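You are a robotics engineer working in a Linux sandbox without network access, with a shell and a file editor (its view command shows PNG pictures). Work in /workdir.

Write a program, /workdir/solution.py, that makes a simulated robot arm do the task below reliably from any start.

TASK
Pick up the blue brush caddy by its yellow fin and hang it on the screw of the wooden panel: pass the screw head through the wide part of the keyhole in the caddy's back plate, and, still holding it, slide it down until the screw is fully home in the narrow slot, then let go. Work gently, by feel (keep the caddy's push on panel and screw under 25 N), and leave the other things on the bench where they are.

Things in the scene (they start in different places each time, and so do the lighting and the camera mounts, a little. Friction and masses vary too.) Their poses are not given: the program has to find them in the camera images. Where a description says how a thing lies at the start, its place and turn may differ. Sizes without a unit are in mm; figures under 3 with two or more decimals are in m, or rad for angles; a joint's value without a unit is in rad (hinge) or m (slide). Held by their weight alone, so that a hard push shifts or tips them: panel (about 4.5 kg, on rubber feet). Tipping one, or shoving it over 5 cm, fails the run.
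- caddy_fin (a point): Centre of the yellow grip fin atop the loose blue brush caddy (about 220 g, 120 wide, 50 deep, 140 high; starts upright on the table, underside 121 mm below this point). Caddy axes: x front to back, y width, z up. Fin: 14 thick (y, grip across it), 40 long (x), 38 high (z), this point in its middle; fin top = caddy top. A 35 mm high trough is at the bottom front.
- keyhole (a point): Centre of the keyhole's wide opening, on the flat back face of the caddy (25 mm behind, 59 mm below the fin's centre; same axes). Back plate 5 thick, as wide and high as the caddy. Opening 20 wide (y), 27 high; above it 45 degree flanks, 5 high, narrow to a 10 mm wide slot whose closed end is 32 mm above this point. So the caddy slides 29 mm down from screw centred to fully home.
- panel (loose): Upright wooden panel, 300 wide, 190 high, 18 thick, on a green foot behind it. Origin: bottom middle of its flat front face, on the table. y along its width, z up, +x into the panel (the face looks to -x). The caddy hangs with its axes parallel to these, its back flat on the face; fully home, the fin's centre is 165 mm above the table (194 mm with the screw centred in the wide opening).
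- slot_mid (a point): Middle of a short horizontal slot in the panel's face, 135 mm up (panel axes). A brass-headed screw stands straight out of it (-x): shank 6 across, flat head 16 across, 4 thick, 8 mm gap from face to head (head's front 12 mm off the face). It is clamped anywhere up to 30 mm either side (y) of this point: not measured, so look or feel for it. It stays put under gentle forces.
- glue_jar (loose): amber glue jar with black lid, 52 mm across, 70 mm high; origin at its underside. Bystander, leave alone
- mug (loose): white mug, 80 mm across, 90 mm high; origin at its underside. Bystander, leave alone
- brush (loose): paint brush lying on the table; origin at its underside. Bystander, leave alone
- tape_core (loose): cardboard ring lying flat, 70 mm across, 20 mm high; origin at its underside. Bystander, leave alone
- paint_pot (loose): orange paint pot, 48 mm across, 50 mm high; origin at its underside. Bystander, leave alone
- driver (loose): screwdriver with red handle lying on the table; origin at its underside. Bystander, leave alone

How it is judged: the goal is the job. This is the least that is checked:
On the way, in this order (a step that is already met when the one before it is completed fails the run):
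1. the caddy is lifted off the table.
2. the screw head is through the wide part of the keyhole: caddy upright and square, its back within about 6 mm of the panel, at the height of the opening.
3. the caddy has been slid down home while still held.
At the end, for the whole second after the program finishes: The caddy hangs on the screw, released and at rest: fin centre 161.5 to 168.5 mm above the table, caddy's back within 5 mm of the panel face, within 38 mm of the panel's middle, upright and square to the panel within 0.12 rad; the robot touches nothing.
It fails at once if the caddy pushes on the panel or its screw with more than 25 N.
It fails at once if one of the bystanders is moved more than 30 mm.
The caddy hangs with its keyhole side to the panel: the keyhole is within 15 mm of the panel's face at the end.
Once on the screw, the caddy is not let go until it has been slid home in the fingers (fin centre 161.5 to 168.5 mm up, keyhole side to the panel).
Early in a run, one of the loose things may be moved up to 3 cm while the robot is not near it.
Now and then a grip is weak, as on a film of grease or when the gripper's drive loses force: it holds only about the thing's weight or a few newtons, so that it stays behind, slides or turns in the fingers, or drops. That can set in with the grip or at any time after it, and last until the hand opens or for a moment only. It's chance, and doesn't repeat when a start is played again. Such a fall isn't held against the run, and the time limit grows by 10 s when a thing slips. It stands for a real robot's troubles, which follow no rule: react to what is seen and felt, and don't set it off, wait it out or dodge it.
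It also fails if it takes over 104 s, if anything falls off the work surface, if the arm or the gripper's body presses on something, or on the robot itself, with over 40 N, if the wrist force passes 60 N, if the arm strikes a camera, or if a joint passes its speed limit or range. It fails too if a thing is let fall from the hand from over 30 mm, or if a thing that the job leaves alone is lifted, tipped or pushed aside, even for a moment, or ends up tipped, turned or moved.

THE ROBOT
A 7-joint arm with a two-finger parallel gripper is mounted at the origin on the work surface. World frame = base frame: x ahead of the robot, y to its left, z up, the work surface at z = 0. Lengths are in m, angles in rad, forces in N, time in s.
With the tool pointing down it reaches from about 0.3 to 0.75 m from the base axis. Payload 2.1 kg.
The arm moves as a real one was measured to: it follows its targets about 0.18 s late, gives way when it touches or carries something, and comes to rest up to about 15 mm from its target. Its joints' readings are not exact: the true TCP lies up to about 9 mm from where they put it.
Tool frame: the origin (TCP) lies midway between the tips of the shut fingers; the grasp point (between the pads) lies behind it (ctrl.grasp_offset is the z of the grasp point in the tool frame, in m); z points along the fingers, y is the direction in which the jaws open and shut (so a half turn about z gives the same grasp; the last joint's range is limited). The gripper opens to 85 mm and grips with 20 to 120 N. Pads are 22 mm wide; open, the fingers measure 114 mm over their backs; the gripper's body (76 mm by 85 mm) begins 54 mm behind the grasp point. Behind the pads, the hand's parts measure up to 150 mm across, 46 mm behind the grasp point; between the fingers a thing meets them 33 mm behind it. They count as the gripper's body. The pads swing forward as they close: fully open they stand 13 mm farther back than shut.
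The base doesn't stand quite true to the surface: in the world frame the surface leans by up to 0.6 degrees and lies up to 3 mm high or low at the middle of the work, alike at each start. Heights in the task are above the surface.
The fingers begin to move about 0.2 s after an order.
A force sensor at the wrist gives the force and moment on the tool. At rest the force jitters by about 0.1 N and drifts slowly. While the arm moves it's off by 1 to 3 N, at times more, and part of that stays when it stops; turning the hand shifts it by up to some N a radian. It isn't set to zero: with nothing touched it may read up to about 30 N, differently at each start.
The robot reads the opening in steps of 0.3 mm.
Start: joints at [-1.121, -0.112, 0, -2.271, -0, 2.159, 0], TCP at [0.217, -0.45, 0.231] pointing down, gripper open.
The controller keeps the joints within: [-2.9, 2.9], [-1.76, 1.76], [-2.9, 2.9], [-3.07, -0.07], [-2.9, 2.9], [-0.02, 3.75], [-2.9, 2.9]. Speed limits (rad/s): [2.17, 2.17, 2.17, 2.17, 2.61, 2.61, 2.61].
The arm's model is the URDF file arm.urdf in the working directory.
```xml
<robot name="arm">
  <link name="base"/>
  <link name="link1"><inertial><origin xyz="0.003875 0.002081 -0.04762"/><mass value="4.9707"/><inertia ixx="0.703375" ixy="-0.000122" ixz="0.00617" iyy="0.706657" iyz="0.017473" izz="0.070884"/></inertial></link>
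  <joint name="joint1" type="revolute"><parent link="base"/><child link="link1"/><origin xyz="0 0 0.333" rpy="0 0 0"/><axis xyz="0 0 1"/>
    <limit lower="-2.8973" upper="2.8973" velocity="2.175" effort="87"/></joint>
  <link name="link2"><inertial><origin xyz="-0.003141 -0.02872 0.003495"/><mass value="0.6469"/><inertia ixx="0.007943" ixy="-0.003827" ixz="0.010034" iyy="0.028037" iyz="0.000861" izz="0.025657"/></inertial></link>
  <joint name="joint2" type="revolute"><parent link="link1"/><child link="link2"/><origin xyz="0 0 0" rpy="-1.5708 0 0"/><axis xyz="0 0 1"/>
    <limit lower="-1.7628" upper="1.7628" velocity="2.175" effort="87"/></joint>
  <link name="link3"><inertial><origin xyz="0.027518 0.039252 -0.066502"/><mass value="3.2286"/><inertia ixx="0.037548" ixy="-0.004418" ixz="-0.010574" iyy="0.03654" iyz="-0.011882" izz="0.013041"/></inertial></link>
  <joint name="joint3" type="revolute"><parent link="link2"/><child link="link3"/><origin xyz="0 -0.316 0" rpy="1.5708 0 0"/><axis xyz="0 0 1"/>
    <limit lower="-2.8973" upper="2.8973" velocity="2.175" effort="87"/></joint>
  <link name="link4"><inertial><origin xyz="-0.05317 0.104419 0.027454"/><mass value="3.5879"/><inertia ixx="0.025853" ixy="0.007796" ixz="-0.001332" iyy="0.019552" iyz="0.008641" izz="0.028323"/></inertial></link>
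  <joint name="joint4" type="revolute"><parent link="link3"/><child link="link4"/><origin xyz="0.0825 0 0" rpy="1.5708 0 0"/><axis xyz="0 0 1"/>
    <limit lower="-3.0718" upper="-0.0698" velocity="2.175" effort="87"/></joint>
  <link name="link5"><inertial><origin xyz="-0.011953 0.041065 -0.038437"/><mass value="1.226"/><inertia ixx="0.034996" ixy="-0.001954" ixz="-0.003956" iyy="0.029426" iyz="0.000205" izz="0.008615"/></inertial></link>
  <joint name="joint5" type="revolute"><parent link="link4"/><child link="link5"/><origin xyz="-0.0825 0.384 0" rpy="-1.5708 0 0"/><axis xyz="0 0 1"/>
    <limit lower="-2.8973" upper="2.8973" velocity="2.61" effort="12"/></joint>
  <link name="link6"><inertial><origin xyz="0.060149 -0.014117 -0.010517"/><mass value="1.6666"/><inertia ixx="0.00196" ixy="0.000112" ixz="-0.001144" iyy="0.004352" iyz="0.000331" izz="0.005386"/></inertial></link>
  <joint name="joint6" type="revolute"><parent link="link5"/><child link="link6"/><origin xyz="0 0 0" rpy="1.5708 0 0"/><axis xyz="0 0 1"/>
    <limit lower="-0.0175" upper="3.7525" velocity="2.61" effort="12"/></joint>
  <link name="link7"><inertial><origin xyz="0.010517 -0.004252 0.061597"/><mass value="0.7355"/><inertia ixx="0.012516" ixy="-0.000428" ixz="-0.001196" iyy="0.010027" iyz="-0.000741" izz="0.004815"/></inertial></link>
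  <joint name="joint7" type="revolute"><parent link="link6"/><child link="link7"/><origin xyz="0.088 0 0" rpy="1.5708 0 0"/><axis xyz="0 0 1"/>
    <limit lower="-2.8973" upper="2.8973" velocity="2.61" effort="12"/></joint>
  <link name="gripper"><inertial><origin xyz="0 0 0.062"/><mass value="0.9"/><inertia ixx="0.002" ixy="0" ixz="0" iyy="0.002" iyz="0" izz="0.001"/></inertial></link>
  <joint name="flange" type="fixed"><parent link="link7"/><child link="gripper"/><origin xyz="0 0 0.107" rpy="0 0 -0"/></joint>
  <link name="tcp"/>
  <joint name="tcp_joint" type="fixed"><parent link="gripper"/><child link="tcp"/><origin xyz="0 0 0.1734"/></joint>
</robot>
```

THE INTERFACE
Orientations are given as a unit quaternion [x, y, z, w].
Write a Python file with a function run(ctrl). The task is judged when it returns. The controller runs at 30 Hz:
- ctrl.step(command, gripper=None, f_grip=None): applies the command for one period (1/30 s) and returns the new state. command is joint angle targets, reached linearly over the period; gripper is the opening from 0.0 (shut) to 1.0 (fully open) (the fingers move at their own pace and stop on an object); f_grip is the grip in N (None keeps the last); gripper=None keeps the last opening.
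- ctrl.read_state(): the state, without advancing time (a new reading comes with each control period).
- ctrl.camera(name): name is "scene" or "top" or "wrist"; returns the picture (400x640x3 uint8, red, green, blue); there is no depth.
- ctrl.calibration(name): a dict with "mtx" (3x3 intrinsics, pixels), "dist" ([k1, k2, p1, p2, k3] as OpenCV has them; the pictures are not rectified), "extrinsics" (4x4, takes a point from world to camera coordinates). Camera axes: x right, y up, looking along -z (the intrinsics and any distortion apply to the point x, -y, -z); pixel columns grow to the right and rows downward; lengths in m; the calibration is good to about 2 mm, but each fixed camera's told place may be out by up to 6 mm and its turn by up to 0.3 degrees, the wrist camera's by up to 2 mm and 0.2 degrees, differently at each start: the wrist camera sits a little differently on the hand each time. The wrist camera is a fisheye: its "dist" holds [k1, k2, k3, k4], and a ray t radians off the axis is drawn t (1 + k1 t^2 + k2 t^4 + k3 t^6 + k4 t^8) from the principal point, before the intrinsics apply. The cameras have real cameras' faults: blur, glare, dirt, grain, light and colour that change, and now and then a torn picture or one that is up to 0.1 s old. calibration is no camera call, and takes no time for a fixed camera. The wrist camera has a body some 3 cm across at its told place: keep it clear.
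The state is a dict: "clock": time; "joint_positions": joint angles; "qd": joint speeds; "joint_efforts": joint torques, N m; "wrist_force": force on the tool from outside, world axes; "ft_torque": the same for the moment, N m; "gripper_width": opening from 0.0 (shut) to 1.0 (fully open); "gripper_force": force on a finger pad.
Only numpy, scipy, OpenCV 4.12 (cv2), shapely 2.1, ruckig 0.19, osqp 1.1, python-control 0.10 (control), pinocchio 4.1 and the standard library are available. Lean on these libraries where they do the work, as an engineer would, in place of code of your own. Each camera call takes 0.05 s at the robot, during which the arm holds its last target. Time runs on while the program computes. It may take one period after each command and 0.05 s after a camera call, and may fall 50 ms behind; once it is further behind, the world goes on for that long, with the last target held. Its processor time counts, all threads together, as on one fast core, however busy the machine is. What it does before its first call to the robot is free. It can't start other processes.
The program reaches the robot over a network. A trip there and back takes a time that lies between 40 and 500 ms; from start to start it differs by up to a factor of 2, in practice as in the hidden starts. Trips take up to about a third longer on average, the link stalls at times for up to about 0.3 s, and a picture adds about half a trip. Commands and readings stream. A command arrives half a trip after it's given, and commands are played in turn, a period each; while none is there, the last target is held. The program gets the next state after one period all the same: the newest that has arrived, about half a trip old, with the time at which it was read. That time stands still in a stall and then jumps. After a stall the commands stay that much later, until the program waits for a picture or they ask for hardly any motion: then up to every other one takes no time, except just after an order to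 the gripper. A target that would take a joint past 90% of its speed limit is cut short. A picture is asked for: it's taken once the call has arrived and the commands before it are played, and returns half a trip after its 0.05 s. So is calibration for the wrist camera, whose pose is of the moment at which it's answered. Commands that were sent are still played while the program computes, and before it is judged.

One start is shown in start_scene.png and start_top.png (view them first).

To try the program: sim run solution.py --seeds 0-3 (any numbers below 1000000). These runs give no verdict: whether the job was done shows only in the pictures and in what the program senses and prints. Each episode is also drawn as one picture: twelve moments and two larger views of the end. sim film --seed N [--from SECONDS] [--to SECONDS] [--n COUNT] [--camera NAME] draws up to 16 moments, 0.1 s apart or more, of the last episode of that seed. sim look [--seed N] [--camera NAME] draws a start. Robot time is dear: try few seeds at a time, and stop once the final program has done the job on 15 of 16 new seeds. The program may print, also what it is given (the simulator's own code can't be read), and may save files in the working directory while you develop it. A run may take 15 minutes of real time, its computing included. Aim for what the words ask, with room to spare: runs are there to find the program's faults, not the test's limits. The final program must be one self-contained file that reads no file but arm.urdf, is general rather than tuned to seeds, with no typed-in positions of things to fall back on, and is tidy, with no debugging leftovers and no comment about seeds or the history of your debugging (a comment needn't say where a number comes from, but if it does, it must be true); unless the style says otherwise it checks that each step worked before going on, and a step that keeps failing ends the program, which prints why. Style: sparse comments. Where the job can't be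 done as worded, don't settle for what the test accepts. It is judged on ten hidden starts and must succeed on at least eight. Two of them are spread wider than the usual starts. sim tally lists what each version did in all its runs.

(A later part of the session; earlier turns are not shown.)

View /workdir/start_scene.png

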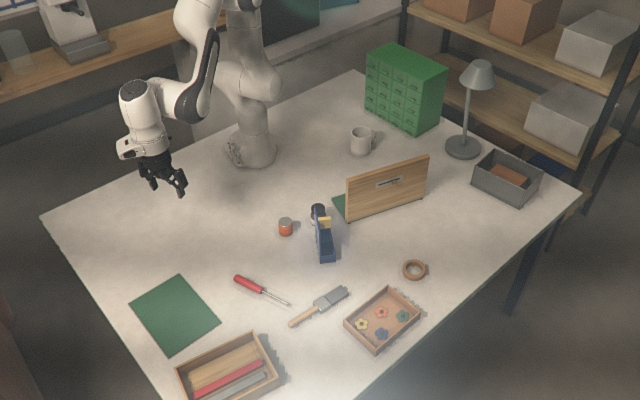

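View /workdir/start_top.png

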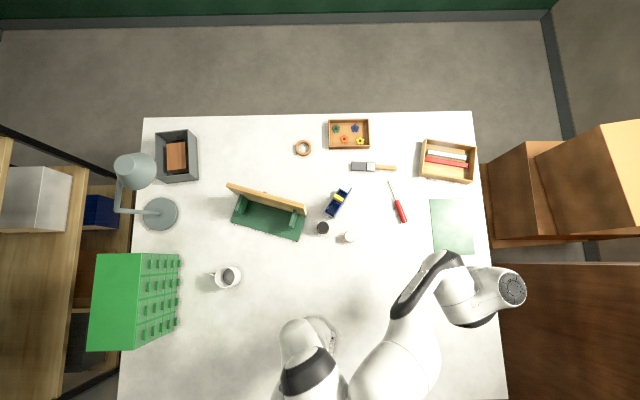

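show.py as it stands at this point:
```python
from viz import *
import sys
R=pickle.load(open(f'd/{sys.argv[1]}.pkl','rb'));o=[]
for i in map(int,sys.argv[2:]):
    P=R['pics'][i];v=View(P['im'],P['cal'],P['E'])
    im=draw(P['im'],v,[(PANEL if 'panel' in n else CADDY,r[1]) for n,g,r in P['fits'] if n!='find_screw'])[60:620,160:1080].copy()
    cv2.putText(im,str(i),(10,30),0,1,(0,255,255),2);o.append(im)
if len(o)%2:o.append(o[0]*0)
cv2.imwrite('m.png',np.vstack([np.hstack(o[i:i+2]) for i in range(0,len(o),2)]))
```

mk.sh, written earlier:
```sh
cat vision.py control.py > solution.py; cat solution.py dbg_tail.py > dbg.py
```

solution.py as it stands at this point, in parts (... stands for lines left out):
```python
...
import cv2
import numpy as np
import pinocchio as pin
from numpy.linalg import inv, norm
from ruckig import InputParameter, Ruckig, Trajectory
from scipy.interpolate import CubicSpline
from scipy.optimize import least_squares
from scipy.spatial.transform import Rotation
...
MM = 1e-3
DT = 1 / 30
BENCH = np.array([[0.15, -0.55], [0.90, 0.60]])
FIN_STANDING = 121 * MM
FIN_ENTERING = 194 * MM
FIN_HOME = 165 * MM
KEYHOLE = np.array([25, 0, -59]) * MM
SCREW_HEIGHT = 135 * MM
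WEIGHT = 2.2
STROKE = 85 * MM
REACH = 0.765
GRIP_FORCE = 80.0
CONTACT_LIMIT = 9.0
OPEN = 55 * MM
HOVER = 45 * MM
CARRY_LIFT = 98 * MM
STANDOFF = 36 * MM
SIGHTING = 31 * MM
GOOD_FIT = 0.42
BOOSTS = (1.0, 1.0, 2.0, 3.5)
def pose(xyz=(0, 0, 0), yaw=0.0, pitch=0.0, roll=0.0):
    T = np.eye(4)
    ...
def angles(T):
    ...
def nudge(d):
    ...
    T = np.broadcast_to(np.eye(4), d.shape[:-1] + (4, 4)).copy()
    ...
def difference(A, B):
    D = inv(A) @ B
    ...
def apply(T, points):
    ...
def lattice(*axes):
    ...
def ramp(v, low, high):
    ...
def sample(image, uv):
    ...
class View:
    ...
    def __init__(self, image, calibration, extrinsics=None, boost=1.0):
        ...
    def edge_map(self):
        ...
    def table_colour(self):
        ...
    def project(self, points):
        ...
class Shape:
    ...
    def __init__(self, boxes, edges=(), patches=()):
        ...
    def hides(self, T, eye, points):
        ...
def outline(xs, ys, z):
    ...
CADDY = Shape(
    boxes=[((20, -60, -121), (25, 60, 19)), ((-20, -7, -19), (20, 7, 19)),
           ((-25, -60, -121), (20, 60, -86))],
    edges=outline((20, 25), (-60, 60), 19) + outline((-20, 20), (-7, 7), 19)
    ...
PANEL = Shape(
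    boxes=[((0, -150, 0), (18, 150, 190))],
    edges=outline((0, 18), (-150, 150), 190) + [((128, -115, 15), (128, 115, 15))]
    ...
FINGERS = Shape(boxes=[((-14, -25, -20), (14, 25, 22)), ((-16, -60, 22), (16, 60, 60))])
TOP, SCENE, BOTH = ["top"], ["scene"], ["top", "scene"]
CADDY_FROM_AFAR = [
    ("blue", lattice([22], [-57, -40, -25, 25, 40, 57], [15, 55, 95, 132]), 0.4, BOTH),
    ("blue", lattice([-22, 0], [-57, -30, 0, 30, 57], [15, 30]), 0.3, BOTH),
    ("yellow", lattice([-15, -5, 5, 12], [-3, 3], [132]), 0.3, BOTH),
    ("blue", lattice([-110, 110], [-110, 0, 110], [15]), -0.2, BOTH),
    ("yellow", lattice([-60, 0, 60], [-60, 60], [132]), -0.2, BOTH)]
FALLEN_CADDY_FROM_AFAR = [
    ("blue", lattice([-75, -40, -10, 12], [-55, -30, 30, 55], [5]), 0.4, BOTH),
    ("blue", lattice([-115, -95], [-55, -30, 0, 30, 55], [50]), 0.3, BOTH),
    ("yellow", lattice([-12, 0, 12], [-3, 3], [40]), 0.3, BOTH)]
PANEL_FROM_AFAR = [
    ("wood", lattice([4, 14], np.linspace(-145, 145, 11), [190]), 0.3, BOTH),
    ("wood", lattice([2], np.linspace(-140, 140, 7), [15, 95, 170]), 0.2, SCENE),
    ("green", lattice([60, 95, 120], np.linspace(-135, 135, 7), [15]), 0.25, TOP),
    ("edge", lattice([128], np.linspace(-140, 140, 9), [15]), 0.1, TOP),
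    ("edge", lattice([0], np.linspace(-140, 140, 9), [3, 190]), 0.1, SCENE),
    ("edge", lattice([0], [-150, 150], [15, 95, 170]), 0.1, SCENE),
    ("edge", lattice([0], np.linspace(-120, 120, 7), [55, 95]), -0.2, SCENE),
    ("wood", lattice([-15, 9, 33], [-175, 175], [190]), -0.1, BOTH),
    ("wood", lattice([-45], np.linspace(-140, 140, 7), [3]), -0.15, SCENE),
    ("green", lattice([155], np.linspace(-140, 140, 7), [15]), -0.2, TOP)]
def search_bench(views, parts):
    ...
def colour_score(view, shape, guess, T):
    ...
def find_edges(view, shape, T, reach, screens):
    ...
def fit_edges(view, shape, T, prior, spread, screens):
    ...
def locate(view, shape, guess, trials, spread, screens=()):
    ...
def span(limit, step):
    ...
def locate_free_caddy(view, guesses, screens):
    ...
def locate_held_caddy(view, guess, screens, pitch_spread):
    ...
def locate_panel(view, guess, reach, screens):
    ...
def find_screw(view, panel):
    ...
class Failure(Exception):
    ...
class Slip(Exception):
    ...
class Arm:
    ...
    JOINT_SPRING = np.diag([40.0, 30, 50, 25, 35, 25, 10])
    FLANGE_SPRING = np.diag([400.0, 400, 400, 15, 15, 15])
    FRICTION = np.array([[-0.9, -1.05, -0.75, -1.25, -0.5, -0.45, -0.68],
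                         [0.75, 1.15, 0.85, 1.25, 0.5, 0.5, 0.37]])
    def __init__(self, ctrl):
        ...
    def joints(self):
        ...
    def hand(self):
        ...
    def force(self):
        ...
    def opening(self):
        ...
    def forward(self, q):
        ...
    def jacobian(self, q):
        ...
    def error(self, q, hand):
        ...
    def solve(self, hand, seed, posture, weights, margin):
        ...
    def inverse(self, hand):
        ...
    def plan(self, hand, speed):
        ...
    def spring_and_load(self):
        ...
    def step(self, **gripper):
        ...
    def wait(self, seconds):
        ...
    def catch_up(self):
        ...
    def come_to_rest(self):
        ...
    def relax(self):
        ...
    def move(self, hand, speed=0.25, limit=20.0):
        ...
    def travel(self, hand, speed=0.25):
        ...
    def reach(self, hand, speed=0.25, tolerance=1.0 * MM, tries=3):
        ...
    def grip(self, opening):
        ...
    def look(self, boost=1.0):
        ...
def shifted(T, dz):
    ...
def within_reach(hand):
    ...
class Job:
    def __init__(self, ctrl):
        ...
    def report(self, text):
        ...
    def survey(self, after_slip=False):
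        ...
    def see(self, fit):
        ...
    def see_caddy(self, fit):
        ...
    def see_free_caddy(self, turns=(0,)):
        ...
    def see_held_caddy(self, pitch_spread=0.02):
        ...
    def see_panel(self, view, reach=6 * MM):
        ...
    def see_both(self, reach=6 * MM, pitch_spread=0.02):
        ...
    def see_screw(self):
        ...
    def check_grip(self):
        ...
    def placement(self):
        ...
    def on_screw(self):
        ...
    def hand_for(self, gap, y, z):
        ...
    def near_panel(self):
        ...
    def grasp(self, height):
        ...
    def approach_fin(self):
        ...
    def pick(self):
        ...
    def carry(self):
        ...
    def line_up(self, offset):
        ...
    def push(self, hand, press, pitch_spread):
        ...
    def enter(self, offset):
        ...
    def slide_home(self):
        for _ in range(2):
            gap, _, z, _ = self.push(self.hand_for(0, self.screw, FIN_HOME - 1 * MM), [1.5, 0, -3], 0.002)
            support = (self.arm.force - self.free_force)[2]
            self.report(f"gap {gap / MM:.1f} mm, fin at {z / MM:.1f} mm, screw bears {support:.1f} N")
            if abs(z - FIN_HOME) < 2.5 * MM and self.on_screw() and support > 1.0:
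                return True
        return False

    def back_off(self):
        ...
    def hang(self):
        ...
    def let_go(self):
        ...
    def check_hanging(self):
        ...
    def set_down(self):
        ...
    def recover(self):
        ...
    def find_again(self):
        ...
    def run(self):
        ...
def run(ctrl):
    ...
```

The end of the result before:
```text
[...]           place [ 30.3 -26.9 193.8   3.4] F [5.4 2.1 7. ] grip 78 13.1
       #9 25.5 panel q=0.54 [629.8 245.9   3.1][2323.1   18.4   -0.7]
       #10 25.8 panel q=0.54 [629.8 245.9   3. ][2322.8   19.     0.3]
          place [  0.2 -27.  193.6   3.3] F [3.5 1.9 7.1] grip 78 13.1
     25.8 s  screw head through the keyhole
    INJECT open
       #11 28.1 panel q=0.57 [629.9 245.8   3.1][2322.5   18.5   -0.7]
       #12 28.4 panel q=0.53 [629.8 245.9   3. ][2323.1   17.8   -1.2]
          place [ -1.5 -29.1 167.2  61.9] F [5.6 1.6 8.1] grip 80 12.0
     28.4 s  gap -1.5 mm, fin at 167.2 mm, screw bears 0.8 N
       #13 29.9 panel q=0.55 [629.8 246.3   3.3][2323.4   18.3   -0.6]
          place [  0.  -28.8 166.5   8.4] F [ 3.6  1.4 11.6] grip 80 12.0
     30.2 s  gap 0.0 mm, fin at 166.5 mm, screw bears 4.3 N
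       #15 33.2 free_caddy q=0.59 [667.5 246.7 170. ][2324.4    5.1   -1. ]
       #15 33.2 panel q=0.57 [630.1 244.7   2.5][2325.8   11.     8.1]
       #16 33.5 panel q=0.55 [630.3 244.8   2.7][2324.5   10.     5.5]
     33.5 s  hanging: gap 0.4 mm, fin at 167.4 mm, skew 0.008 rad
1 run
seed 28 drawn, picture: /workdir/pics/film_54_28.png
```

```bash
cd /workdir; python show.py k28 7 9 13 15; sim film --seed 26 --from 24 --to 39 --n 12 --camera scene
```

View /workdir/m.png

```text
picture: /workdir/pics/part_0_26.png
```

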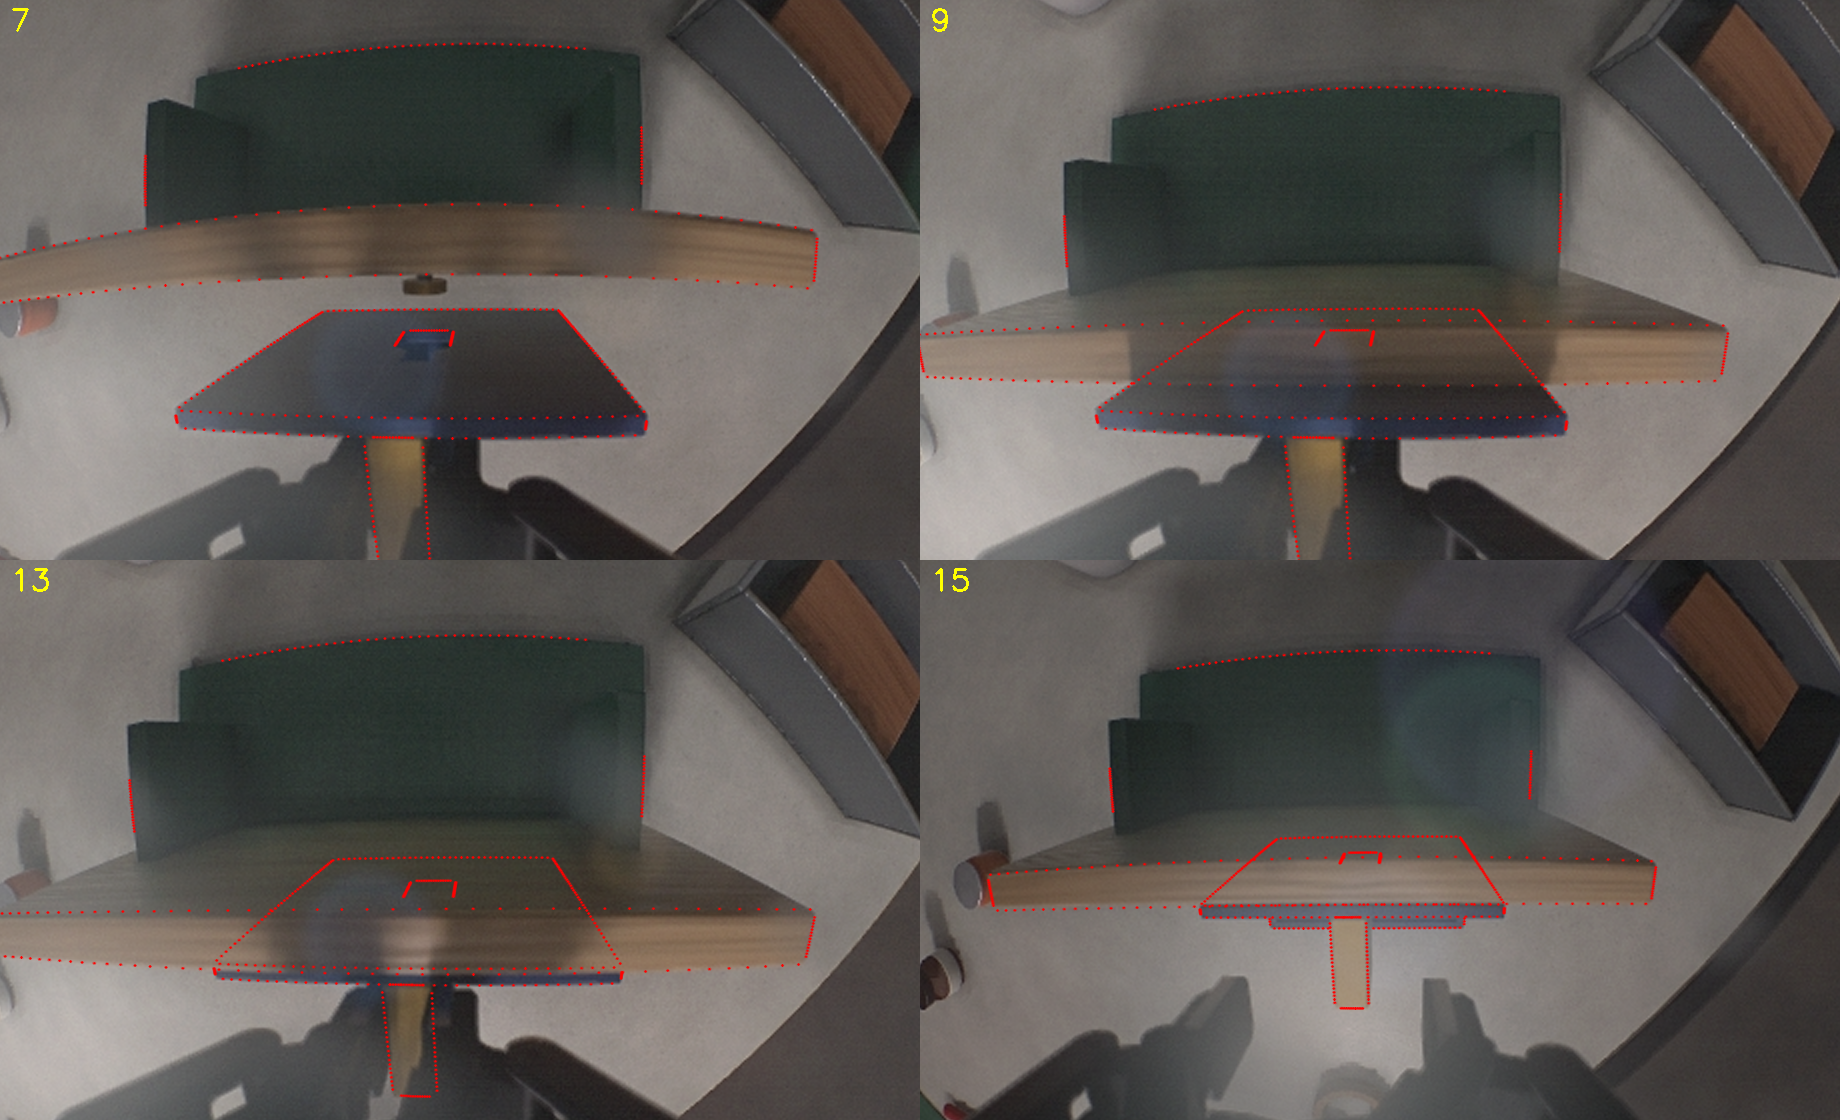

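View /workdir/pics/part_0_26.png

```bash
cd /workdir; sed -i 's/abs(z - FIN_HOME) < 2.5 \* MM/abs(z - FIN_HOME) < 3 * MM/' control.py; sh mk.sh; sed -n '1,45p;135,330p' solution.py; awk 'length>100{print FILENAME": "FNR}' solution.py; wc -l solution.py
```

```bash
cd /workdir; cat control.py
```

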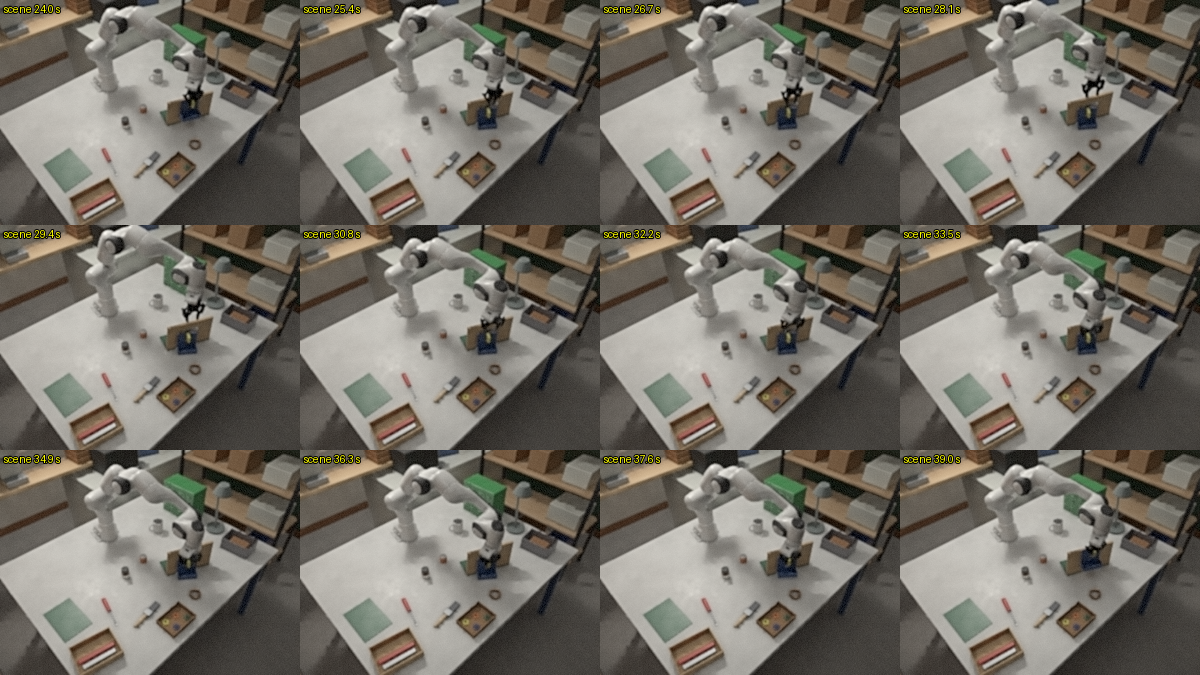

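```text
"""Hang the brush caddy on the panel's screw.

The hand grips the fin from above with its camera over the caddy's back, so that one picture shows
both the caddy and the screw. Hand axes equal the held caddy's: x to the back, z up.
"""
import cv2
import numpy as np
import pinocchio as pin
from numpy.linalg import inv, norm
from ruckig import InputParameter, Ruckig, Trajectory
from scipy.interpolate import CubicSpline
from scipy.optimize import least_squares
from scipy.spatial.transform import Rotation

cv2.setNumThreads(1)

MM = 1e-3
DT = 1 / 30
BENCH = np.array([[0.15, -0.55], [0.90, 0.60]])
FIN_STANDING = 121 * MM
FIN_ENTERING = 194 * MM
FIN_HOME = 165 * MM
KEYHOLE = np.array([25, 0, -59]) * MM
SCREW_HEIGHT = 135 * MM
WEIGHT = 2.2
STROKE = 85 * MM
REACH = 0.765

GRIP_FORCE = 80.0
CONTACT_LIMIT = 9.0
OPEN = 55 * MM
HOVER = 45 * MM
CARRY_LIFT = 98 * MM
STANDOFF = 36 * MM
SIGHTING = 31 * MM
GOOD_FIT = 0.42
BOOSTS = (1.0, 1.0, 2.0, 3.5)


# Geometry

def pose(xyz=(0, 0, 0), yaw=0.0, pitch=0.0, roll=0.0):
    T = np.eye(4)
    T[:3, :3] = Rotation.from_euler("ZYX", [yaw, pitch, roll]).as_matrix()
    T[:3, 3] = xyz
            x, y = x / z, y / z
            r2 = x * x + y * y
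            s = np.polyval([k[4], k[1], k[0], 1], r2)
            u = x * s + 2 * k[2] * x * y + k[3] * (r2 + 2 * x * x)
            v = y * s + 2 * k[3] * x * y + k[2] * (r2 + 2 * y * y)
        uv = np.stack([u, v], -1) * np.diag(self.K)[:2] + self.K[:2, 2]
        return uv.reshape(np.shape(points)[:-1] + (2,))


# Models, in mm. The caddy's origin is the fin's centre, the panel's the bottom middle of its face.

class Shape:
    """boxes hide things, edges are (start, end), patches are (colour, points, weight)."""

    def __init__(self, boxes, edges=(), patches=()):
        self.boxes = np.array(boxes) * MM
        self.patches = [(colour, points * MM, weight) for colour, points, weight in patches]
        points, tangents = [], []
        for a, b in np.array(edges, float):
            length = norm(b - a)
            margin = min(0.3, 2.5 / length)
            along = np.linspace(margin, 1 - margin, int(np.clip(3.5 * np.sqrt(length), 6, 45)))
            points += [a + (b - a) * t for t in along]
            tangents += [(b - a) / length] * len(along)
        self.points, self.tangents = np.array(points) * MM, np.array(tangents)

    def hides(self, T, eye, points):
        eye, points = apply(inv(T), eye), apply(inv(T), points)
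        faces = self.boxes + np.array([[0.1], [-0.1]]) * MM
        t = (faces[:, :, None] - eye) / (points - eye + 1e-12)
        near, far = t.min(1).max(-1), t.max(1).min(-1)
        return ((near < far) & (near < 1) & (far > 0)).any(0)


def outline(xs, ys, z):
    return ([((x, ys[0], z), (x, ys[1], z)) for x in xs]
            + [((xs[0], y, z), (xs[1], y, z)) for y in ys])


CADDY = Shape(
    boxes=[((20, -60, -121), (25, 60, 19)), ((-20, -7, -19), (20, 7, 19)),
           ((-25, -60, -121), (20, 60, -86))],
    edges=outline((20, 25), (-60, 60), 19) + outline((-20, 20), (-7, 7), 19)
    + [((25, y, -121), (25, y, 19)) for y in (-60, 60)]
    + [((25, -60, -121), (25, 60, -121)), ((25, -10, -72.5), (25, 10, -72.5))]
    + outline((-25, 20), (-60, 60), -86)
    + [((25, y, -72.5), (25, y, -45.5)) for y in (-10, 10)],
    patches=[("blue", lattice([21.5], np.linspace(-58, 58, 14), [19]), 0.5),
             ("blue", lattice([16, 22.5], [-64, 64], [19]), -0.15),
             ("blue", lattice([16], [-57, -52, 52, 57], [19]), -0.15),
             ("yellow", lattice([-17, -5, 7, 13, 18], [-5, 0, 5], [19]), 0.5),
             ("yellow", lattice([-23, 23], [-4, 4], [19]), -0.15)])
PANEL = Shape(
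    boxes=[((0, -150, 0), (18, 150, 190))],
    edges=outline((0, 18), (-150, 150), 190) + [((128, -115, 15), (128, 115, 15))]
    + [((0, y, 60), (0, y, 190)) for y in (-150, 150)]
    + [((30, y, 110), (60, y, 110)) for y in (-116.5, 116.5)],
    patches=[("wood", lattice([2, 9, 16], np.linspace(-130, 130, 7), [190]), 0.7),
             ("wood", lattice([4, 14], [-147, -143, 143, 147], [190]), 0.3),
             ("wood", lattice([-3, 21], np.linspace(-140, 140, 9), [190]), -0.5),
             ("wood", lattice([-8, 26], np.linspace(-90, 90, 5), [20]), -0.2),
             ("wood", lattice([4, 14], [-157, -153, 153, 157], [190]), -0.3)])
FINGERS = Shape(boxes=[((-14, -25, -20), (14, 25, 22)), ((-16, -60, 22), (16, 60, 60))])

TOP, SCENE, BOTH = ["top"], ["scene"], ["top", "scene"]
CADDY_FROM_AFAR = [
    ("blue", lattice([22], [-57, -40, -25, 25, 40, 57], [15, 55, 95, 132]), 0.4, BOTH),
    ("blue", lattice([-22, 0], [-57, -30, 0, 30, 57], [15, 30]), 0.3, BOTH),
    ("yellow", lattice([-15, -5, 5, 12], [-3, 3], [132]), 0.3, BOTH),
    ("blue", lattice([-110, 110], [-110, 0, 110], [15]), -0.2, BOTH),
    ("yellow", lattice([-60, 0, 60], [-60, 60], [132]), -0.2, BOTH)]
FALLEN_CADDY_FROM_AFAR = [
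    ("blue", lattice([-75, -40, -10, 12], [-55, -30, 30, 55], [5]), 0.4, BOTH),
    ("blue", lattice([-115, -95], [-55, -30, 0, 30, 55], [50]), 0.3, BOTH),
    ("yellow", lattice([-12, 0, 12], [-3, 3], [40]), 0.3, BOTH)]
PANEL_FROM_AFAR = [
    ("wood", lattice([4, 14], np.linspace(-145, 145, 11), [190]), 0.3, BOTH),
    ("wood", lattice([2], np.linspace(-140, 140, 7), [15, 95, 170]), 0.2, SCENE),
    ("green", lattice([60, 95, 120], np.linspace(-135, 135, 7), [15]), 0.25, TOP),
    ("edge", lattice([128], np.linspace(-140, 140, 9), [15]), 0.1, TOP),
    ("edge", lattice([0], np.linspace(-140, 140, 9), [3, 190]), 0.1, SCENE),
    ("edge", lattice([0], [-150, 150], [15, 95, 170]), 0.1, SCENE),
    ("edge", lattice([0], np.linspace(-120, 120, 7), [55, 95]), -0.2, SCENE),
    ("wood", lattice([-15, 9, 33], [-175, 175], [190]), -0.1, BOTH),
    ("wood", lattice([-45], np.linspace(-140, 140, 7), [3]), -0.15, SCENE),
    ("green", lattice([155], np.linspace(-140, 140, 7), [15]), -0.2, TOP)]


# Perception

def search_bench(views, parts):
    """Score and pose of the best match to coloured points, over all places and turns."""
    cell, pad = 5 * MM, 48
    xs, ys = (np.arange(low - pad * cell, high + pad * cell, cell) for low, high in BENCH.T)
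    maps = {c: dict(view.colours, edge=view.edge_map()) for c, view in views.items()}
    layers = []
    for colour, points, weight, cameras in parts:
        points = points * MM
        for z in np.unique(points[:, 2]):
            plane = lattice(xs, ys, [z]).reshape(len(xs), len(ys), 3)
            seen = [sample(maps[c][colour], views[c].project(plane)) for c in cameras]
            layer = (0.7 * np.mean(seen, 0) + 0.3 * np.min(seen, 0)) * (weight / len(points))
            layers.append((layer, points[points[:, 2] == z]))
    best = (-np.inf, None)
    for yaw in np.radians(np.arange(0, 360, 5)):
        score = np.zeros((len(xs) - 2 * pad, len(ys) - 2 * pad), np.float32)
        turn = pose(yaw=yaw)
        for layer, points in layers:
            for i, j in np.rint(apply(turn, points)[:, :2] / cell).astype(int) + pad:
                score += layer[i:i + score.shape[0], j:j + score.shape[1]]
        i, j = np.unravel_index(score.argmax(), score.shape)
        if score[i, j] > best[0]:
            best = (score[i, j], pose([xs[i + pad], ys[j + pad], 0], yaw))
    return best


def colour_score(view, shape, guess, T):
    """Patches of negative weight lie around the shape, and count where it is not behind them."""
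    score = 0.0
    for colour, points, weight in shape.patches:
        if weight < 0:
            beyond = view.eye + 5 * (apply(guess, points) - view.eye)
            points = points[~shape.hides(guess, view.eye, beyond)]
        if len(points):
            score += weight * sample(view.colours[colour], view.project(apply(T, points))).mean(-1)
    return score


def find_edges(view, shape, T, reach, screens):
    """Visible model points, their image normals, and offset and strength of the nearest edges."""
    world = apply(T, shape.points)
    uv = view.project(world)
    along = view.project(apply(T, shape.points + shape.tangents * MM)) - uv
    keep = ((uv > 8) & (uv < np.array(view.image.shape[1::-1]) - 8)).all(1)
    keep &= norm(along, axis=1) > 0.1
    for screen, where in [(shape, T), *screens]:
        keep &= ~screen.hides(where, view.eye, world)
    if keep.sum() < 20:
        return None
    uv, along = uv[keep], along[keep] / norm(along[keep], axis=1, keepdims=True)
    normal = along[:, ::-1] * [1, -1]
    steps = np.arange(-reach - 1, reach + 1.01, 0.5)
    line = uv[:, None] + steps[:, None] * normal[:, None]
    profile = np.mean([sample(view.opponent, line + s * along[:, None]) for s in (-1, 0, 1)], 0)
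    slope = norm(profile[:, 2:] - profile[:, :-2], axis=2)
    slope /= profile[..., 0].mean(1, keepdims=True) + 0.15
    before, here, after, steps = slope[:, :-2], slope[:, 1:-1], slope[:, 2:], steps[2:-2]
    peaks = np.where((here >= before) & (here > after), here, 0)
    pick = np.arange(len(uv)), (np.sqrt(peaks) * np.exp(-(steps / reach) ** 2)).argmax(1)
    bend = np.minimum(before[pick] - 2 * here[pick] + after[pick], -1e-6)
    offset = steps[pick[1]] + 0.5 * np.clip(0.5 * (before[pick] - after[pick]) / bend, -1, 1)
    return shape.points[keep], normal, offset, ramp(peaks[pick], 0.015, 0.08)


def fit_edges(view, shape, T, prior, spread, screens):
    """Robust Gauss-Newton fit; returns the share of the outline that agrees, and the pose."""
    stiffness = np.diag(1 / np.asarray(spread) ** 2)
    probes = nudge(np.vstack([np.zeros(6), 1e-5 * np.eye(6)]))
    for reach in (6, 4, 3, 2, 2):
        found = find_edges(view, shape, T, reach, screens)
        if found is None:
            return 0.0, T
        points, normal, offset, strength = found
        uv = view.project(apply(T @ probes, points))
        J = ((uv[1:] - uv[0]) * normal).sum(-1).T / 1e-5
        step, drift = np.zeros(6), difference(prior, T)
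        for scale in (reach, 0.5 * reach, 0.3 * reach, 0.25 * reach):
            weighted = J.T * (strength / (1 + ((offset - J @ step) / scale) ** 2))
            step = np.linalg.solve(weighted @ J + stiffness, weighted @ offset - stiffness @ drift)
        T = T @ nudge(step)
    return np.mean(strength * np.exp(-(offset - J @ step) ** 2)), T


def locate(view, shape, guess, trials, spread, screens=()):
    """Try the nudges in trials by colour, fit the best few by their edges; returns quality, pose."""
    poses = guess @ nudge(trials)
    scores = colour_score(view, shape, guess, poses)
    fits = []
    for _ in range(min(4, len(poses))):
        best = scores.argmax()
        share, T = fit_edges(view, shape, poses[best], poses[best], spread, screens)
        fits.append((share * ramp(colour_score(view, shape, T, T), -0.3, 0.4), T))
        scores[norm((trials - trials[best]) * [1, 1, 1, 0.08, 0.08, 0.08], axis=1) < 3.5 * MM] = -9
    return max(fits, key=lambda fit: fit[0])


def span(limit, step):
    return step * np.arange(-round(limit / step), round(limit / step) + 1)


def locate_free_caddy(view, guesses, screens):
    trials = lattice(span(44 * MM, 2 * MM), span(45 * MM, 3 * MM), [0], [0], [0], span(0.35, 0.05))
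    spread = [0.02, 0.02, 0.005, 0.015, 0.015, 0.3]
    fits = [locate(view, CADDY, guess, trials, spread, screens) for guess in guesses]
    return max(fits, key=lambda fit: fit[0])

solution.py: 309
solution.py: 420
solution.py: 438
solution.py: 469
solution.py: 471
solution.py: 533
solution.py: 607
solution.py: 659
solution.py: 695
solution.py: 759
solution.py: 763
solution.py: 779
solution.py: 786
solution.py: 788
solution.py: 836
solution.py: 842
896 solution.py
```

```text


# Arm

class Failure(Exception):
    pass


class Slip(Exception):
    pass


class Arm:
    """Moves the hand. The arm is a soft spring with dry friction in its joints, so each target is
    offset by the stretch that overcomes friction and supplies the wanted force."""

    JOINT_SPRING = np.diag([40.0, 30, 50, 25, 35, 25, 10])
    FLANGE_SPRING = np.diag([400.0, 400, 400, 15, 15, 15])
    FRICTION = np.array([[-0.9, -1.05, -0.75, -1.25, -0.5, -0.45, -0.68],
                         [0.75, 1.15, 0.85, 1.25, 0.5, 0.5, 0.37]])

    def __init__(self, ctrl):
        self.ctrl = ctrl
        self.model = pin.buildModelFromUrdf("arm.urdf")
        self.data = self.model.createData()
        self.flange = self.model.getFrameId("gripper")
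        tcp = self.model.frames[self.model.getFrameId("tcp")].placement
        offset = (self.model.frames[self.flange].placement.inverse() * tcp).homogeneous
        self.flange_to_hand = offset @ pose([0, 0, ctrl.grasp_offset], pitch=np.pi)
        self.state = ctrl.read_state()
        self.q = self.joints
        self.friction = self.FRICTION.copy()
        self.drive = np.zeros(7)
        self.torque = np.zeros(7)
        self.weight = 0.0
        self.press = np.zeros(3)
        self.holding = False
        self.optics = ctrl.calibration("wrist")
        self.camera_from_hand = np.array(self.optics["extrinsics"]) @ self.hand

    @property
    def joints(self):
        return np.array(self.state["joint_positions"])

    @property
    def hand(self):
        return self.forward(self.joints)

    @property
    def force(self):
        return np.array(self.state["wrist_force"])

    @property
    def opening(self):
        return self.state["gripper_width"] * STROKE

    def forward(self, q):
        pin.framesForwardKinematics(self.model, self.data, q)
        return self.data.oMf[self.flange].homogeneous @ self.flange_to_hand

    def jacobian(self, q):
        return pin.computeFrameJacobian(self.model, self.data, q, self.flange, pin.LOCAL_WORLD_ALIGNED)

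    def error(self, q, hand):
        now = self.forward(q) @ inv(self.flange_to_hand)
        goal = hand @ inv(self.flange_to_hand)
        return np.r_[goal[:3, 3] - now[:3, 3], pin.log3(goal[:3, :3] @ now[:3, :3].T)]

    def solve(self, hand, seed, posture, weights, margin):
        """Joints for a hand pose, as near the posture as the joint ranges allow."""
        low, high = self.model.lowerPositionLimit + margin, self.model.upperPositionLimit - margin
        weights = np.array(weights) * 1e-3
        fit = least_squares(lambda q: np.r_[self.error(q, hand), weights * (q - posture)],
                            np.clip(seed, low + 1e-6, high - 1e-6),
                            lambda q: np.vstack([-self.jacobian(q), np.diag(weights)]),
                            bounds=(low, high), gtol=1e-12, max_nfev=150)
        return fit.cost if norm(fit.fun[:6]) < 0.5 * MM else np.inf, fit.x

    def inverse(self, hand):
        """Nearby poses keep the arm's posture; distant ones may swing the elbow or unwind the wrist."""
        change = difference(self.forward(self.q), hand)
        if norm(change[:3]) < 0.105 and norm(change[3:]) < 0.4:
            margin = 0.2 if norm(change[3:]) > 0.04 else 0.06
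            cost, q = self.solve(hand, self.q, self.q, [1, 1, 3, 1, 1, 1, 0.3], margin)
            if np.isfinite(cost):
                return q
        bearing = np.arctan2(hand[1, 3], hand[0, 3])
        wrist = (bearing - angles(hand)[0]) % (2 * np.pi) - np.pi
        posture = np.array([bearing, 0.3, 0, -2.0, 0, 2.3, wrist])
        seeds = [posture + [swing, lean, -swing, 0, 0, 0, 0]
                 for swing, lean in ((0, 0), (1.2, 0.3), (-1.2, 0.3), (1.2, -0.8), (-1.2, -0.8))]
        margin = np.array([0.2, 0.2, 1.3, 0.2, 0.2, 0.2, 0.2])
        cost, q = min((self.solve(hand, seed, posture, [0.5, 0, 0.5, 0, 4, 0, 0], margin)
                       for seed in seeds), key=lambda solution: solution[0])
        if not np.isfinite(cost):
            raise Failure(f"the hand cannot reach {np.round(hand[:3, 3], 3).tolist()}")
        return q

    def plan(self, hand, speed):
        """Joint path that takes the hand along a straight line."""
        start, goal = self.q, self.inverse(hand)
        a, b = self.forward(start), self.forward(goal)
        shares, path = np.linspace(0, 1, 41), []
        for s in shares:
            q = seed = start + s * (goal - start)
            on_line = pose(((1 - s) * a + s * b)[:3, 3], angles(self.forward(q))[0],
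                           *((1 - s) * angles(a) + s * angles(b))[1:])
            for _ in range(4):
                J = self.jacobian(q)
                pull = J.T * [150, 150, 1000, 50, 50, 50]
                q = q + np.linalg.solve(pull @ J + np.eye(7), pull @ self.error(q, on_line) + seed - q)
            path.append(q)
        if np.any(path < self.model.lowerPositionLimit) or np.any(path > self.model.upperPositionLimit):
            raise Failure("the path leaves a joint's range")
        length = norm((b - a)[:3, 3]) + 1e-4
        turn = np.abs(np.diff(path, axis=0)).max() / shares[1] + 1e-4
        request, trajectory = InputParameter(1), Trajectory(1)
        request.current_position, request.target_position = [0.0], [1.0]
        request.max_velocity = [min(speed / length, 1.3 / turn)]
        request.max_acceleration = [min(0.5 / length, 2.5 / turn)]
        request.max_jerk = [6 * request.max_acceleration[0]]
        Ruckig(1).calculate(request, trajectory)
        times = np.minimum(np.arange(0, trajectory.duration + DT, DT), trajectory.duration)
        return CubicSpline(shares, path)([trajectory.at_time(t)[0][0] for t in times])

    def spring_and_load(self):
        J = self.jacobian(self.q)
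        flange = pin.updateFramePlacement(self.model, self.data, self.flange).homogeneous
        fin, keyhole = apply(flange @ self.flange_to_hand, [[0.008, 0, 0], KEYHOLE]) - flange[:3, 3]
        lift = np.array([0, 0, self.weight])
        wrench = np.r_[lift + self.press, np.cross(fin, lift) + np.cross(keyhole, self.press)]
        return self.JOINT_SPRING + J.T @ self.FLANGE_SPRING @ J, J.T @ wrench

    def step(self, **gripper):
        spring, load = self.spring_and_load()
        low, high = self.friction
        wanted = load + (high + low) / 2 + self.drive * (high - low) / 2
        self.torque += 0.6 * (wanted - self.torque)
        self.target = np.clip(self.q + np.linalg.solve(spring, self.torque),
                              self.model.lowerPositionLimit, self.model.upperPositionLimit)
        self.state = self.ctrl.step(self.target, **gripper)
        if self.holding and self.opening < 8 * MM:
            raise Slip("the caddy left the fingers")

    def wait(self, seconds):
        for _ in range(round(seconds / DT)):
            self.step()

    def catch_up(self):
        """Wait until the commands sent so far have been played."""
        self.ctrl.calibration("wrist")
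        self.step()

    def come_to_rest(self):
        self.wait(0.15)
        self.catch_up()
        history = []
        for _ in range(45):
            now = self.state["clock"]
            earlier = [q for t, q in history if t < now - 0.09]
            if earlier and np.abs(self.joints - earlier[-1]).max() < 6e-4:
                return
            history.append((now, self.joints))
            self.step()

    def relax(self):
        self.q, self.drive, self.press = self.joints, np.zeros(7), np.zeros(3)

    def move(self, hand, speed=0.25, limit=20.0):
        """Returns False if a force over the limit stopped the move."""
        path = self.plan(hand, speed)
        moving = np.ptp(path, axis=0) > 5e-4
        free = self.force
        for q in path[1:]:
            self.drive = moving * np.where(np.abs(q - self.q) > 1e-6, np.sign(q - self.q), self.drive)
            self.q = q
            self.step()
            if norm(self.force - free) > limit:
                self.relax()
                return False
        return True

    def travel(self, hand, speed=0.25):
        if not self.move(hand, speed):
            raise Failure("the hand ran into something")

    def reach(self, hand, speed=0.25, tolerance=1.0 * MM, tries=3):
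        """Move through free space, and correct what is left while learning the friction."""
        for _ in range(tries):
            self.travel(hand, speed)
            self.come_to_rest()
            spring, load = self.spring_and_load()
            needed = spring @ (self.target - self.joints) - load
            for row, sign in enumerate((-1, 1)):
                learnt = np.clip(needed, self.FRICTION[row] - 0.6, self.FRICTION[row] + 0.6)
                self.friction[row] = np.where(self.drive == sign, learnt, self.friction[row])
            self.relax()
            error = difference(hand, self.hand)
            if norm(error[:3] + np.cross(error[3:], KEYHOLE)) + 0.05 * norm(error[3:]) < tolerance:
                return

    def grip(self, opening):
        self.step(gripper=opening / STROKE, f_grip=GRIP_FORCE)
        self.wait(0.3)
        self.catch_up()
        for _ in range(15):
            before = self.state
            self.wait(0.15)
            if (self.state["clock"] > before["clock"] + 0.09
                    and abs(self.state["gripper_width"] - before["gripper_width"]) < 0.005):
                return

    def look(self, boost=1.0):
        image = self.ctrl.camera("wrist")
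        self.state = self.ctrl.read_state()
        return View(image, self.optics, self.camera_from_hand @ inv(self.hand), boost)


# The job

def shifted(T, dz):
    return pose([0, 0, dz]) @ T


def within_reach(hand):
    hand = hand.copy()
    hand[:2, 3] *= min(1, REACH / norm(hand[:2, 3]))
    return hand


class Job:
    def __init__(self, ctrl):
        self.ctrl = ctrl
        self.arm = Arm(ctrl)
        self.parked = self.arm.hand
        self.caddy = self.panel = None
        self.picked_at = None
        self.screw = 0.0
        self.held = self.gripped = np.eye(4)
        self.free_force = np.zeros(3)

    def report(self, text):
        print(f"{self.arm.state['clock']:5.1f} s  {text}")

    # Looking

    def survey(self, after_slip=False):
        for boost in BOOSTS:
            views = {c: View(self.ctrl.camera(c), self.ctrl.calibration(c), boost=boost) for c in BOTH}
            caddy_score, caddy = search_bench(views, CADDY_FROM_AFAR)
            panel_score, panel = search_bench(views, PANEL_FROM_AFAR)
            if after_slip and search_bench(views, FALLEN_CADDY_FROM_AFAR)[0] > caddy_score:
                raise Failure("the caddy has fallen over")
            if caddy_score > 0.16 and panel_score > 0.35:
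                self.caddy, self.panel = shifted(caddy, FIN_STANDING), panel
                return
        raise Failure("cannot find the standing caddy and the panel")

    def see(self, fit):
        for boost in BOOSTS:
            view = self.arm.look(boost)
            quality, T = fit(view)
            if quality > GOOD_FIT:
                return view, T
        return None, None

    def see_caddy(self, fit):
        view, caddy = self.see(fit)
        if view is None:
            raise Slip("the caddy is not where it was expected")
        self.caddy = caddy
        return view

    def see_free_caddy(self, turns=(0,)):
        guesses = [self.caddy @ pose(yaw=turn) for turn in turns]
        return self.see_caddy(lambda view: locate_free_caddy(view, guesses, [(PANEL, self.panel)]))

    def see_held_caddy(self, pitch_spread=0.02):
        view = self.see_caddy(lambda view: locate_held_caddy(
            view, self.arm.hand @ self.held, [(FINGERS, self.arm.hand), (PANEL, self.panel)],
            pitch_spread))
        self.held = inv(self.arm.hand) @ self.caddy
        return view

    def see_panel(self, view, reach=6 * MM):
        screens = [(FINGERS, self.arm.hand), (CADDY, self.caddy)]
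        quality, panel = locate_panel(view, self.panel, reach, screens)
        if quality < 0.6:
            view, panel = self.see(lambda view: locate_panel(view, self.panel, 45 * MM, screens))
        if view is None:
            raise Failure("cannot make out the panel")
        self.panel = panel
        return view

    def see_both(self, reach=6 * MM, pitch_spread=0.02):
        return self.see_panel(self.see_held_caddy(pitch_spread), reach)

    def see_screw(self):
        for sidestep in (0, 0, 0.02, -0.02):
            if sidestep:
                self.arm.reach(self.hand_for(STANDOFF + 0.01, self.screw + sidestep, FIN_ENTERING), 0.08, tries=1)
            prominence, y = find_screw(self.see_both(24 * MM), self.panel)
            self.check_grip()
            if prominence > 2.5:
                self.screw = y
                return
        raise Failure("cannot see the screw")

    def check_grip(self):
        moved = difference(self.gripped, self.held)
        if norm(moved[:3]) > 4 * MM or norm(moved[3:]) > 0.05:
            raise Slip("the caddy moved in the fingers")
        if self.arm.state["gripper_force"] < 0.6 * GRIP_FORCE:
            raise Slip("the gripper lost force")

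    def placement(self):
        """Gap, place along the panel and fin height, all judged at the keyhole; and the skew."""
        T = inv(self.panel) @ self.caddy
        x, y, z = apply(T, KEYHOLE)
        return -x, y, z - KEYHOLE[2], norm(pin.log3(T[:3, :3]))

    def on_screw(self):
        gap, y, z, _ = self.placement()
        return -6 * MM < gap < 8 * MM and abs(y) < 40 * MM and z > FIN_HOME - 6 * MM

    def hand_for(self, gap, y, z):
        """Hand pose that holds the caddy square to the panel, its back a gap off the face."""
        return self.panel @ pose([-gap - KEYHOLE[0], y, z]) @ inv(self.held)

    # Steps

    def near_panel(self):
        gap, y, _, skew = self.placement()
        return abs(y) < 0.08 and -0.01 < gap < 0.07 and skew < 0.5

    def grasp(self, height):
        """Hand pose over the fin; it leans away from the panel if the caddy stands right below it."""
        grasp = self.caddy
        if self.near_panel() and not self.on_screw() and self.placement()[0] < 28 * MM:
            lean = angles(inv(self.panel) @ self.caddy)[1]
            grasp = grasp @ pose([-4 * MM, 0, 0], pitch=-0.2 - lean)
        return grasp @ pose([0, 0, height])

    def approach_fin(self):
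        arm, height = self.arm, HOVER
        if norm((arm.hand - self.caddy)[:2, 3]) > 0.02:
            arm.reach(self.grasp(0.10), 0.35, tries=1)
            self.see_free_caddy(turns=(0, np.pi))
        if norm(difference(arm.hand, self.caddy)[3:]) > 0.4:
            arm.reach(self.grasp(0.10), tries=1)
        arm.step(gripper=OPEN / STROKE)
        for _ in range(6):
            arm.reach(self.grasp(height), 0.1, 1.5 * MM, tries=1 if height else 2)
            self.see_free_caddy()
            error = difference(self.grasp(height), arm.hand)
            if height == 0 and norm(error[:3]) < 3 * MM and norm(error[3:]) < 0.03:
                return
            height = 0 if norm(error[:2]) < 5 * MM and norm(error[3:]) < 0.05 else HOVER
        raise Failure("cannot line the hand up on the fin")

    def pick(self):
        arm = self.arm
        self.approach_fin()
        self.held = inv(arm.hand) @ self.caddy
        arm.grip(0)
        if abs(arm.opening - 14 * MM) > 4 * MM:
            raise Slip("the fingers missed the fin")
        self.see_held_caddy()
        self.gripped = self.held
        if not self.near_panel():
            self.picked_at = self.caddy
        arm.relax()
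        arm.holding, arm.weight = True, WEIGHT
        arm.reach(shifted(arm.hand, 0.015), 0.08, tries=1)
        self.see_held_caddy()
        self.check_grip()
        self.free_force = arm.force
        self.report("caddy lifted")

    def carry(self):
        arm = self.arm
        if not self.near_panel():
            arm.travel(shifted(self.picked_at @ inv(self.held), CARRY_LIFT), 0.15)
            x, y, z = apply(inv(self.panel), arm.forward(arm.q)[:3, 3])
            if x > -0.08 and abs(y) > 0.15:
                past_end = np.sign(y) * max(abs(y), 0.26)
                arm.travel(within_reach(self.hand_for(0.08, past_end, z)), 0.2)
            arm.reach(within_reach(self.hand_for(0.09, np.clip(y, -0.12, 0.12), z)), 0.2, tries=1)
            self.see_both(45 * MM)
            self.check_grip()
        arm.reach(self.hand_for(STANDOFF, self.screw, FIN_ENTERING + 0.01), 0.15, tries=1)

    def line_up(self, offset):
        """Centre the keyhole while the screw is in view, then close in on the joint readings."""
        arm = self.arm
        self.see_screw()
        for _ in range(4):
            arm.reach(self.hand_for(SIGHTING, self.screw + offset, FIN_ENTERING), 0.08, tries=1)
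            self.see_screw()
            _, y, z, skew = self.placement()
            if abs(y - self.screw - offset) < 3 * MM and abs(z - FIN_ENTERING) < 4 * MM and skew < 0.03:
                break
        else:
            raise Failure("cannot line the keyhole up with the screw")
        arm.reach(self.hand_for(16 * MM, self.screw + offset, FIN_ENTERING), 0.05, 0.7 * MM, tries=4)
        self.see_held_caddy()
        self.check_grip()
        self.free_force = arm.force

    def push(self, hand, press, pitch_spread):
        """Slow move into contact, ending with a light force given in the panel's axes."""
        arm = self.arm
        if arm.move(hand, 0.02, CONTACT_LIMIT):
            arm.press = self.panel[:3, :3] @ press
        arm.come_to_rest()
        self.see_both(pitch_spread=pitch_spread)
        return self.placement()

    def enter(self, offset):
        for _ in range(2):
            gap = self.push(self.hand_for(-1 * MM, self.screw + offset, FIN_ENTERING), [2, 0, 0], 0.01)[0]
            if not 2.5 * MM < gap < 8 * MM:
                break
        return self.on_screw()

    def slide_home(self):
        for _ in range(2):
            gap, _, z, _ = self.push(self.hand_for(0, self.screw, FIN_HOME - 1 * MM), [1.5, 0, -3], 0.002)
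            support = (self.arm.force - self.free_force)[2]
            self.report(f"gap {gap / MM:.1f} mm, fin at {z / MM:.1f} mm, screw bears {support:.1f} N")
            if abs(z - FIN_HOME) < 3 * MM and self.on_screw() and support > 1.0:
                return True
        return False

    def back_off(self):
        arm = self.arm
        gap, y, _, _ = self.placement()
        arm.relax()
        arm.move(self.hand_for(max(gap, 1 * MM), y, FIN_ENTERING), 0.02, CONTACT_LIMIT)
        if not arm.move(self.hand_for(STANDOFF, y, FIN_ENTERING), 0.04, CONTACT_LIMIT):
            raise Failure("the caddy is caught on the screw")
        arm.come_to_rest()
        arm.relax()

    def hang(self):
        for offset in np.array([0, 0, 2, -2]) * MM:
            if not self.on_screw():
                self.line_up(offset)
            if self.enter(offset):
                self.report("screw head through the keyhole")
                if self.slide_home():
                    return
            self.report("not on the screw, backing off")
            self.back_off()
            self.see_both()
        raise Failure("the keyhole does not go onto the screw")

    def let_go(self):
        arm = self.arm
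        arm.relax()
        arm.holding, arm.weight = False, 0.0
        arm.wait(0.2)
        arm.grip(OPEN)
        arm.relax()
        arm.reach(shifted(arm.hand @ pose([-2 * MM, 0, 0]), 0.055), 0.08, tries=1)

    def check_hanging(self):
        self.see_panel(self.see_free_caddy())
        gap, _, z, skew = self.placement()
        found = f"gap {gap / MM:.1f} mm, fin at {z / MM:.1f} mm, skew {skew:.3f} rad"
        if gap > 5 * MM or abs(z - FIN_HOME) > 3.5 * MM or skew > 0.1:
            raise Failure("the caddy does not hang as it should: " + found)
        self.report("hanging: " + found)

    # Recovery

    def set_down(self):
        """Stand the caddy where it was picked up or before the panel's middle, whichever is nearer."""
        arm = self.arm
        self.caddy = arm.hand @ self.held
        gap, y, _, _ = self.placement()
        if gap < 20 * MM and abs(y) < 0.05:
            self.back_off()
        before_panel = self.panel @ pose([-STANDOFF - 8 * MM - KEYHOLE[0], self.screw, FIN_STANDING])
        spot = min(self.picked_at, before_panel, key=lambda T: norm((T - self.caddy)[:2, 3]))
        height = max((arm.hand @ self.held - spot)[2, 3], 0)
        for lift, speed in ((height, 0.15), (min(height, 0.012), 0.08), (-0.004, 0.03)):
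            if not arm.move(shifted(spot, lift) @ inv(self.held), speed, CONTACT_LIMIT):
                break
        arm.come_to_rest()
        self.caddy = spot

    def recover(self):
        arm = self.arm
        arm.relax()
        if arm.holding and arm.opening > 8 * MM:
            try:
                self.set_down()
            except Slip as reason:
                self.report(reason)
        self.let_go()
        self.find_again()

    def find_again(self):
        arm = self.arm
        below = pose([*arm.hand[:2, 3], self.picked_at[2, 3]], angles(arm.hand)[0])
        hanging = self.panel @ pose([-KEYHOLE[0] - 2 * MM, self.screw, FIN_HOME])
        guesses = [below, below @ pose(pitch=0.12), below @ pose(pitch=0.24), hanging]
        quality, self.caddy = locate_free_caddy(arm.look(), guesses, [(PANEL, self.panel)])
        if quality < 0.55:
            arm.travel(shifted(arm.hand, 0.3 - arm.hand[2, 3]))
            arm.reach(shifted(self.parked, 0.05), 0.35, tries=1)
            self.survey(after_slip=True)

    def run(self):
        self.survey()
        self.picked_at = self.caddy
        for _ in range(5):
            try:
                self.pick()
                if not self.on_screw():
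                    self.carry()
                self.hang()
                break
            except Slip as reason:
                self.report(reason)
                self.recover()
        else:
            raise Failure("the grip keeps failing")
        self.let_go()
        self.check_hanging()


def run(ctrl):
    try:
        Job(ctrl).run()
    except (Failure, Slip) as reason:
        print("Stopped:", reason)
```

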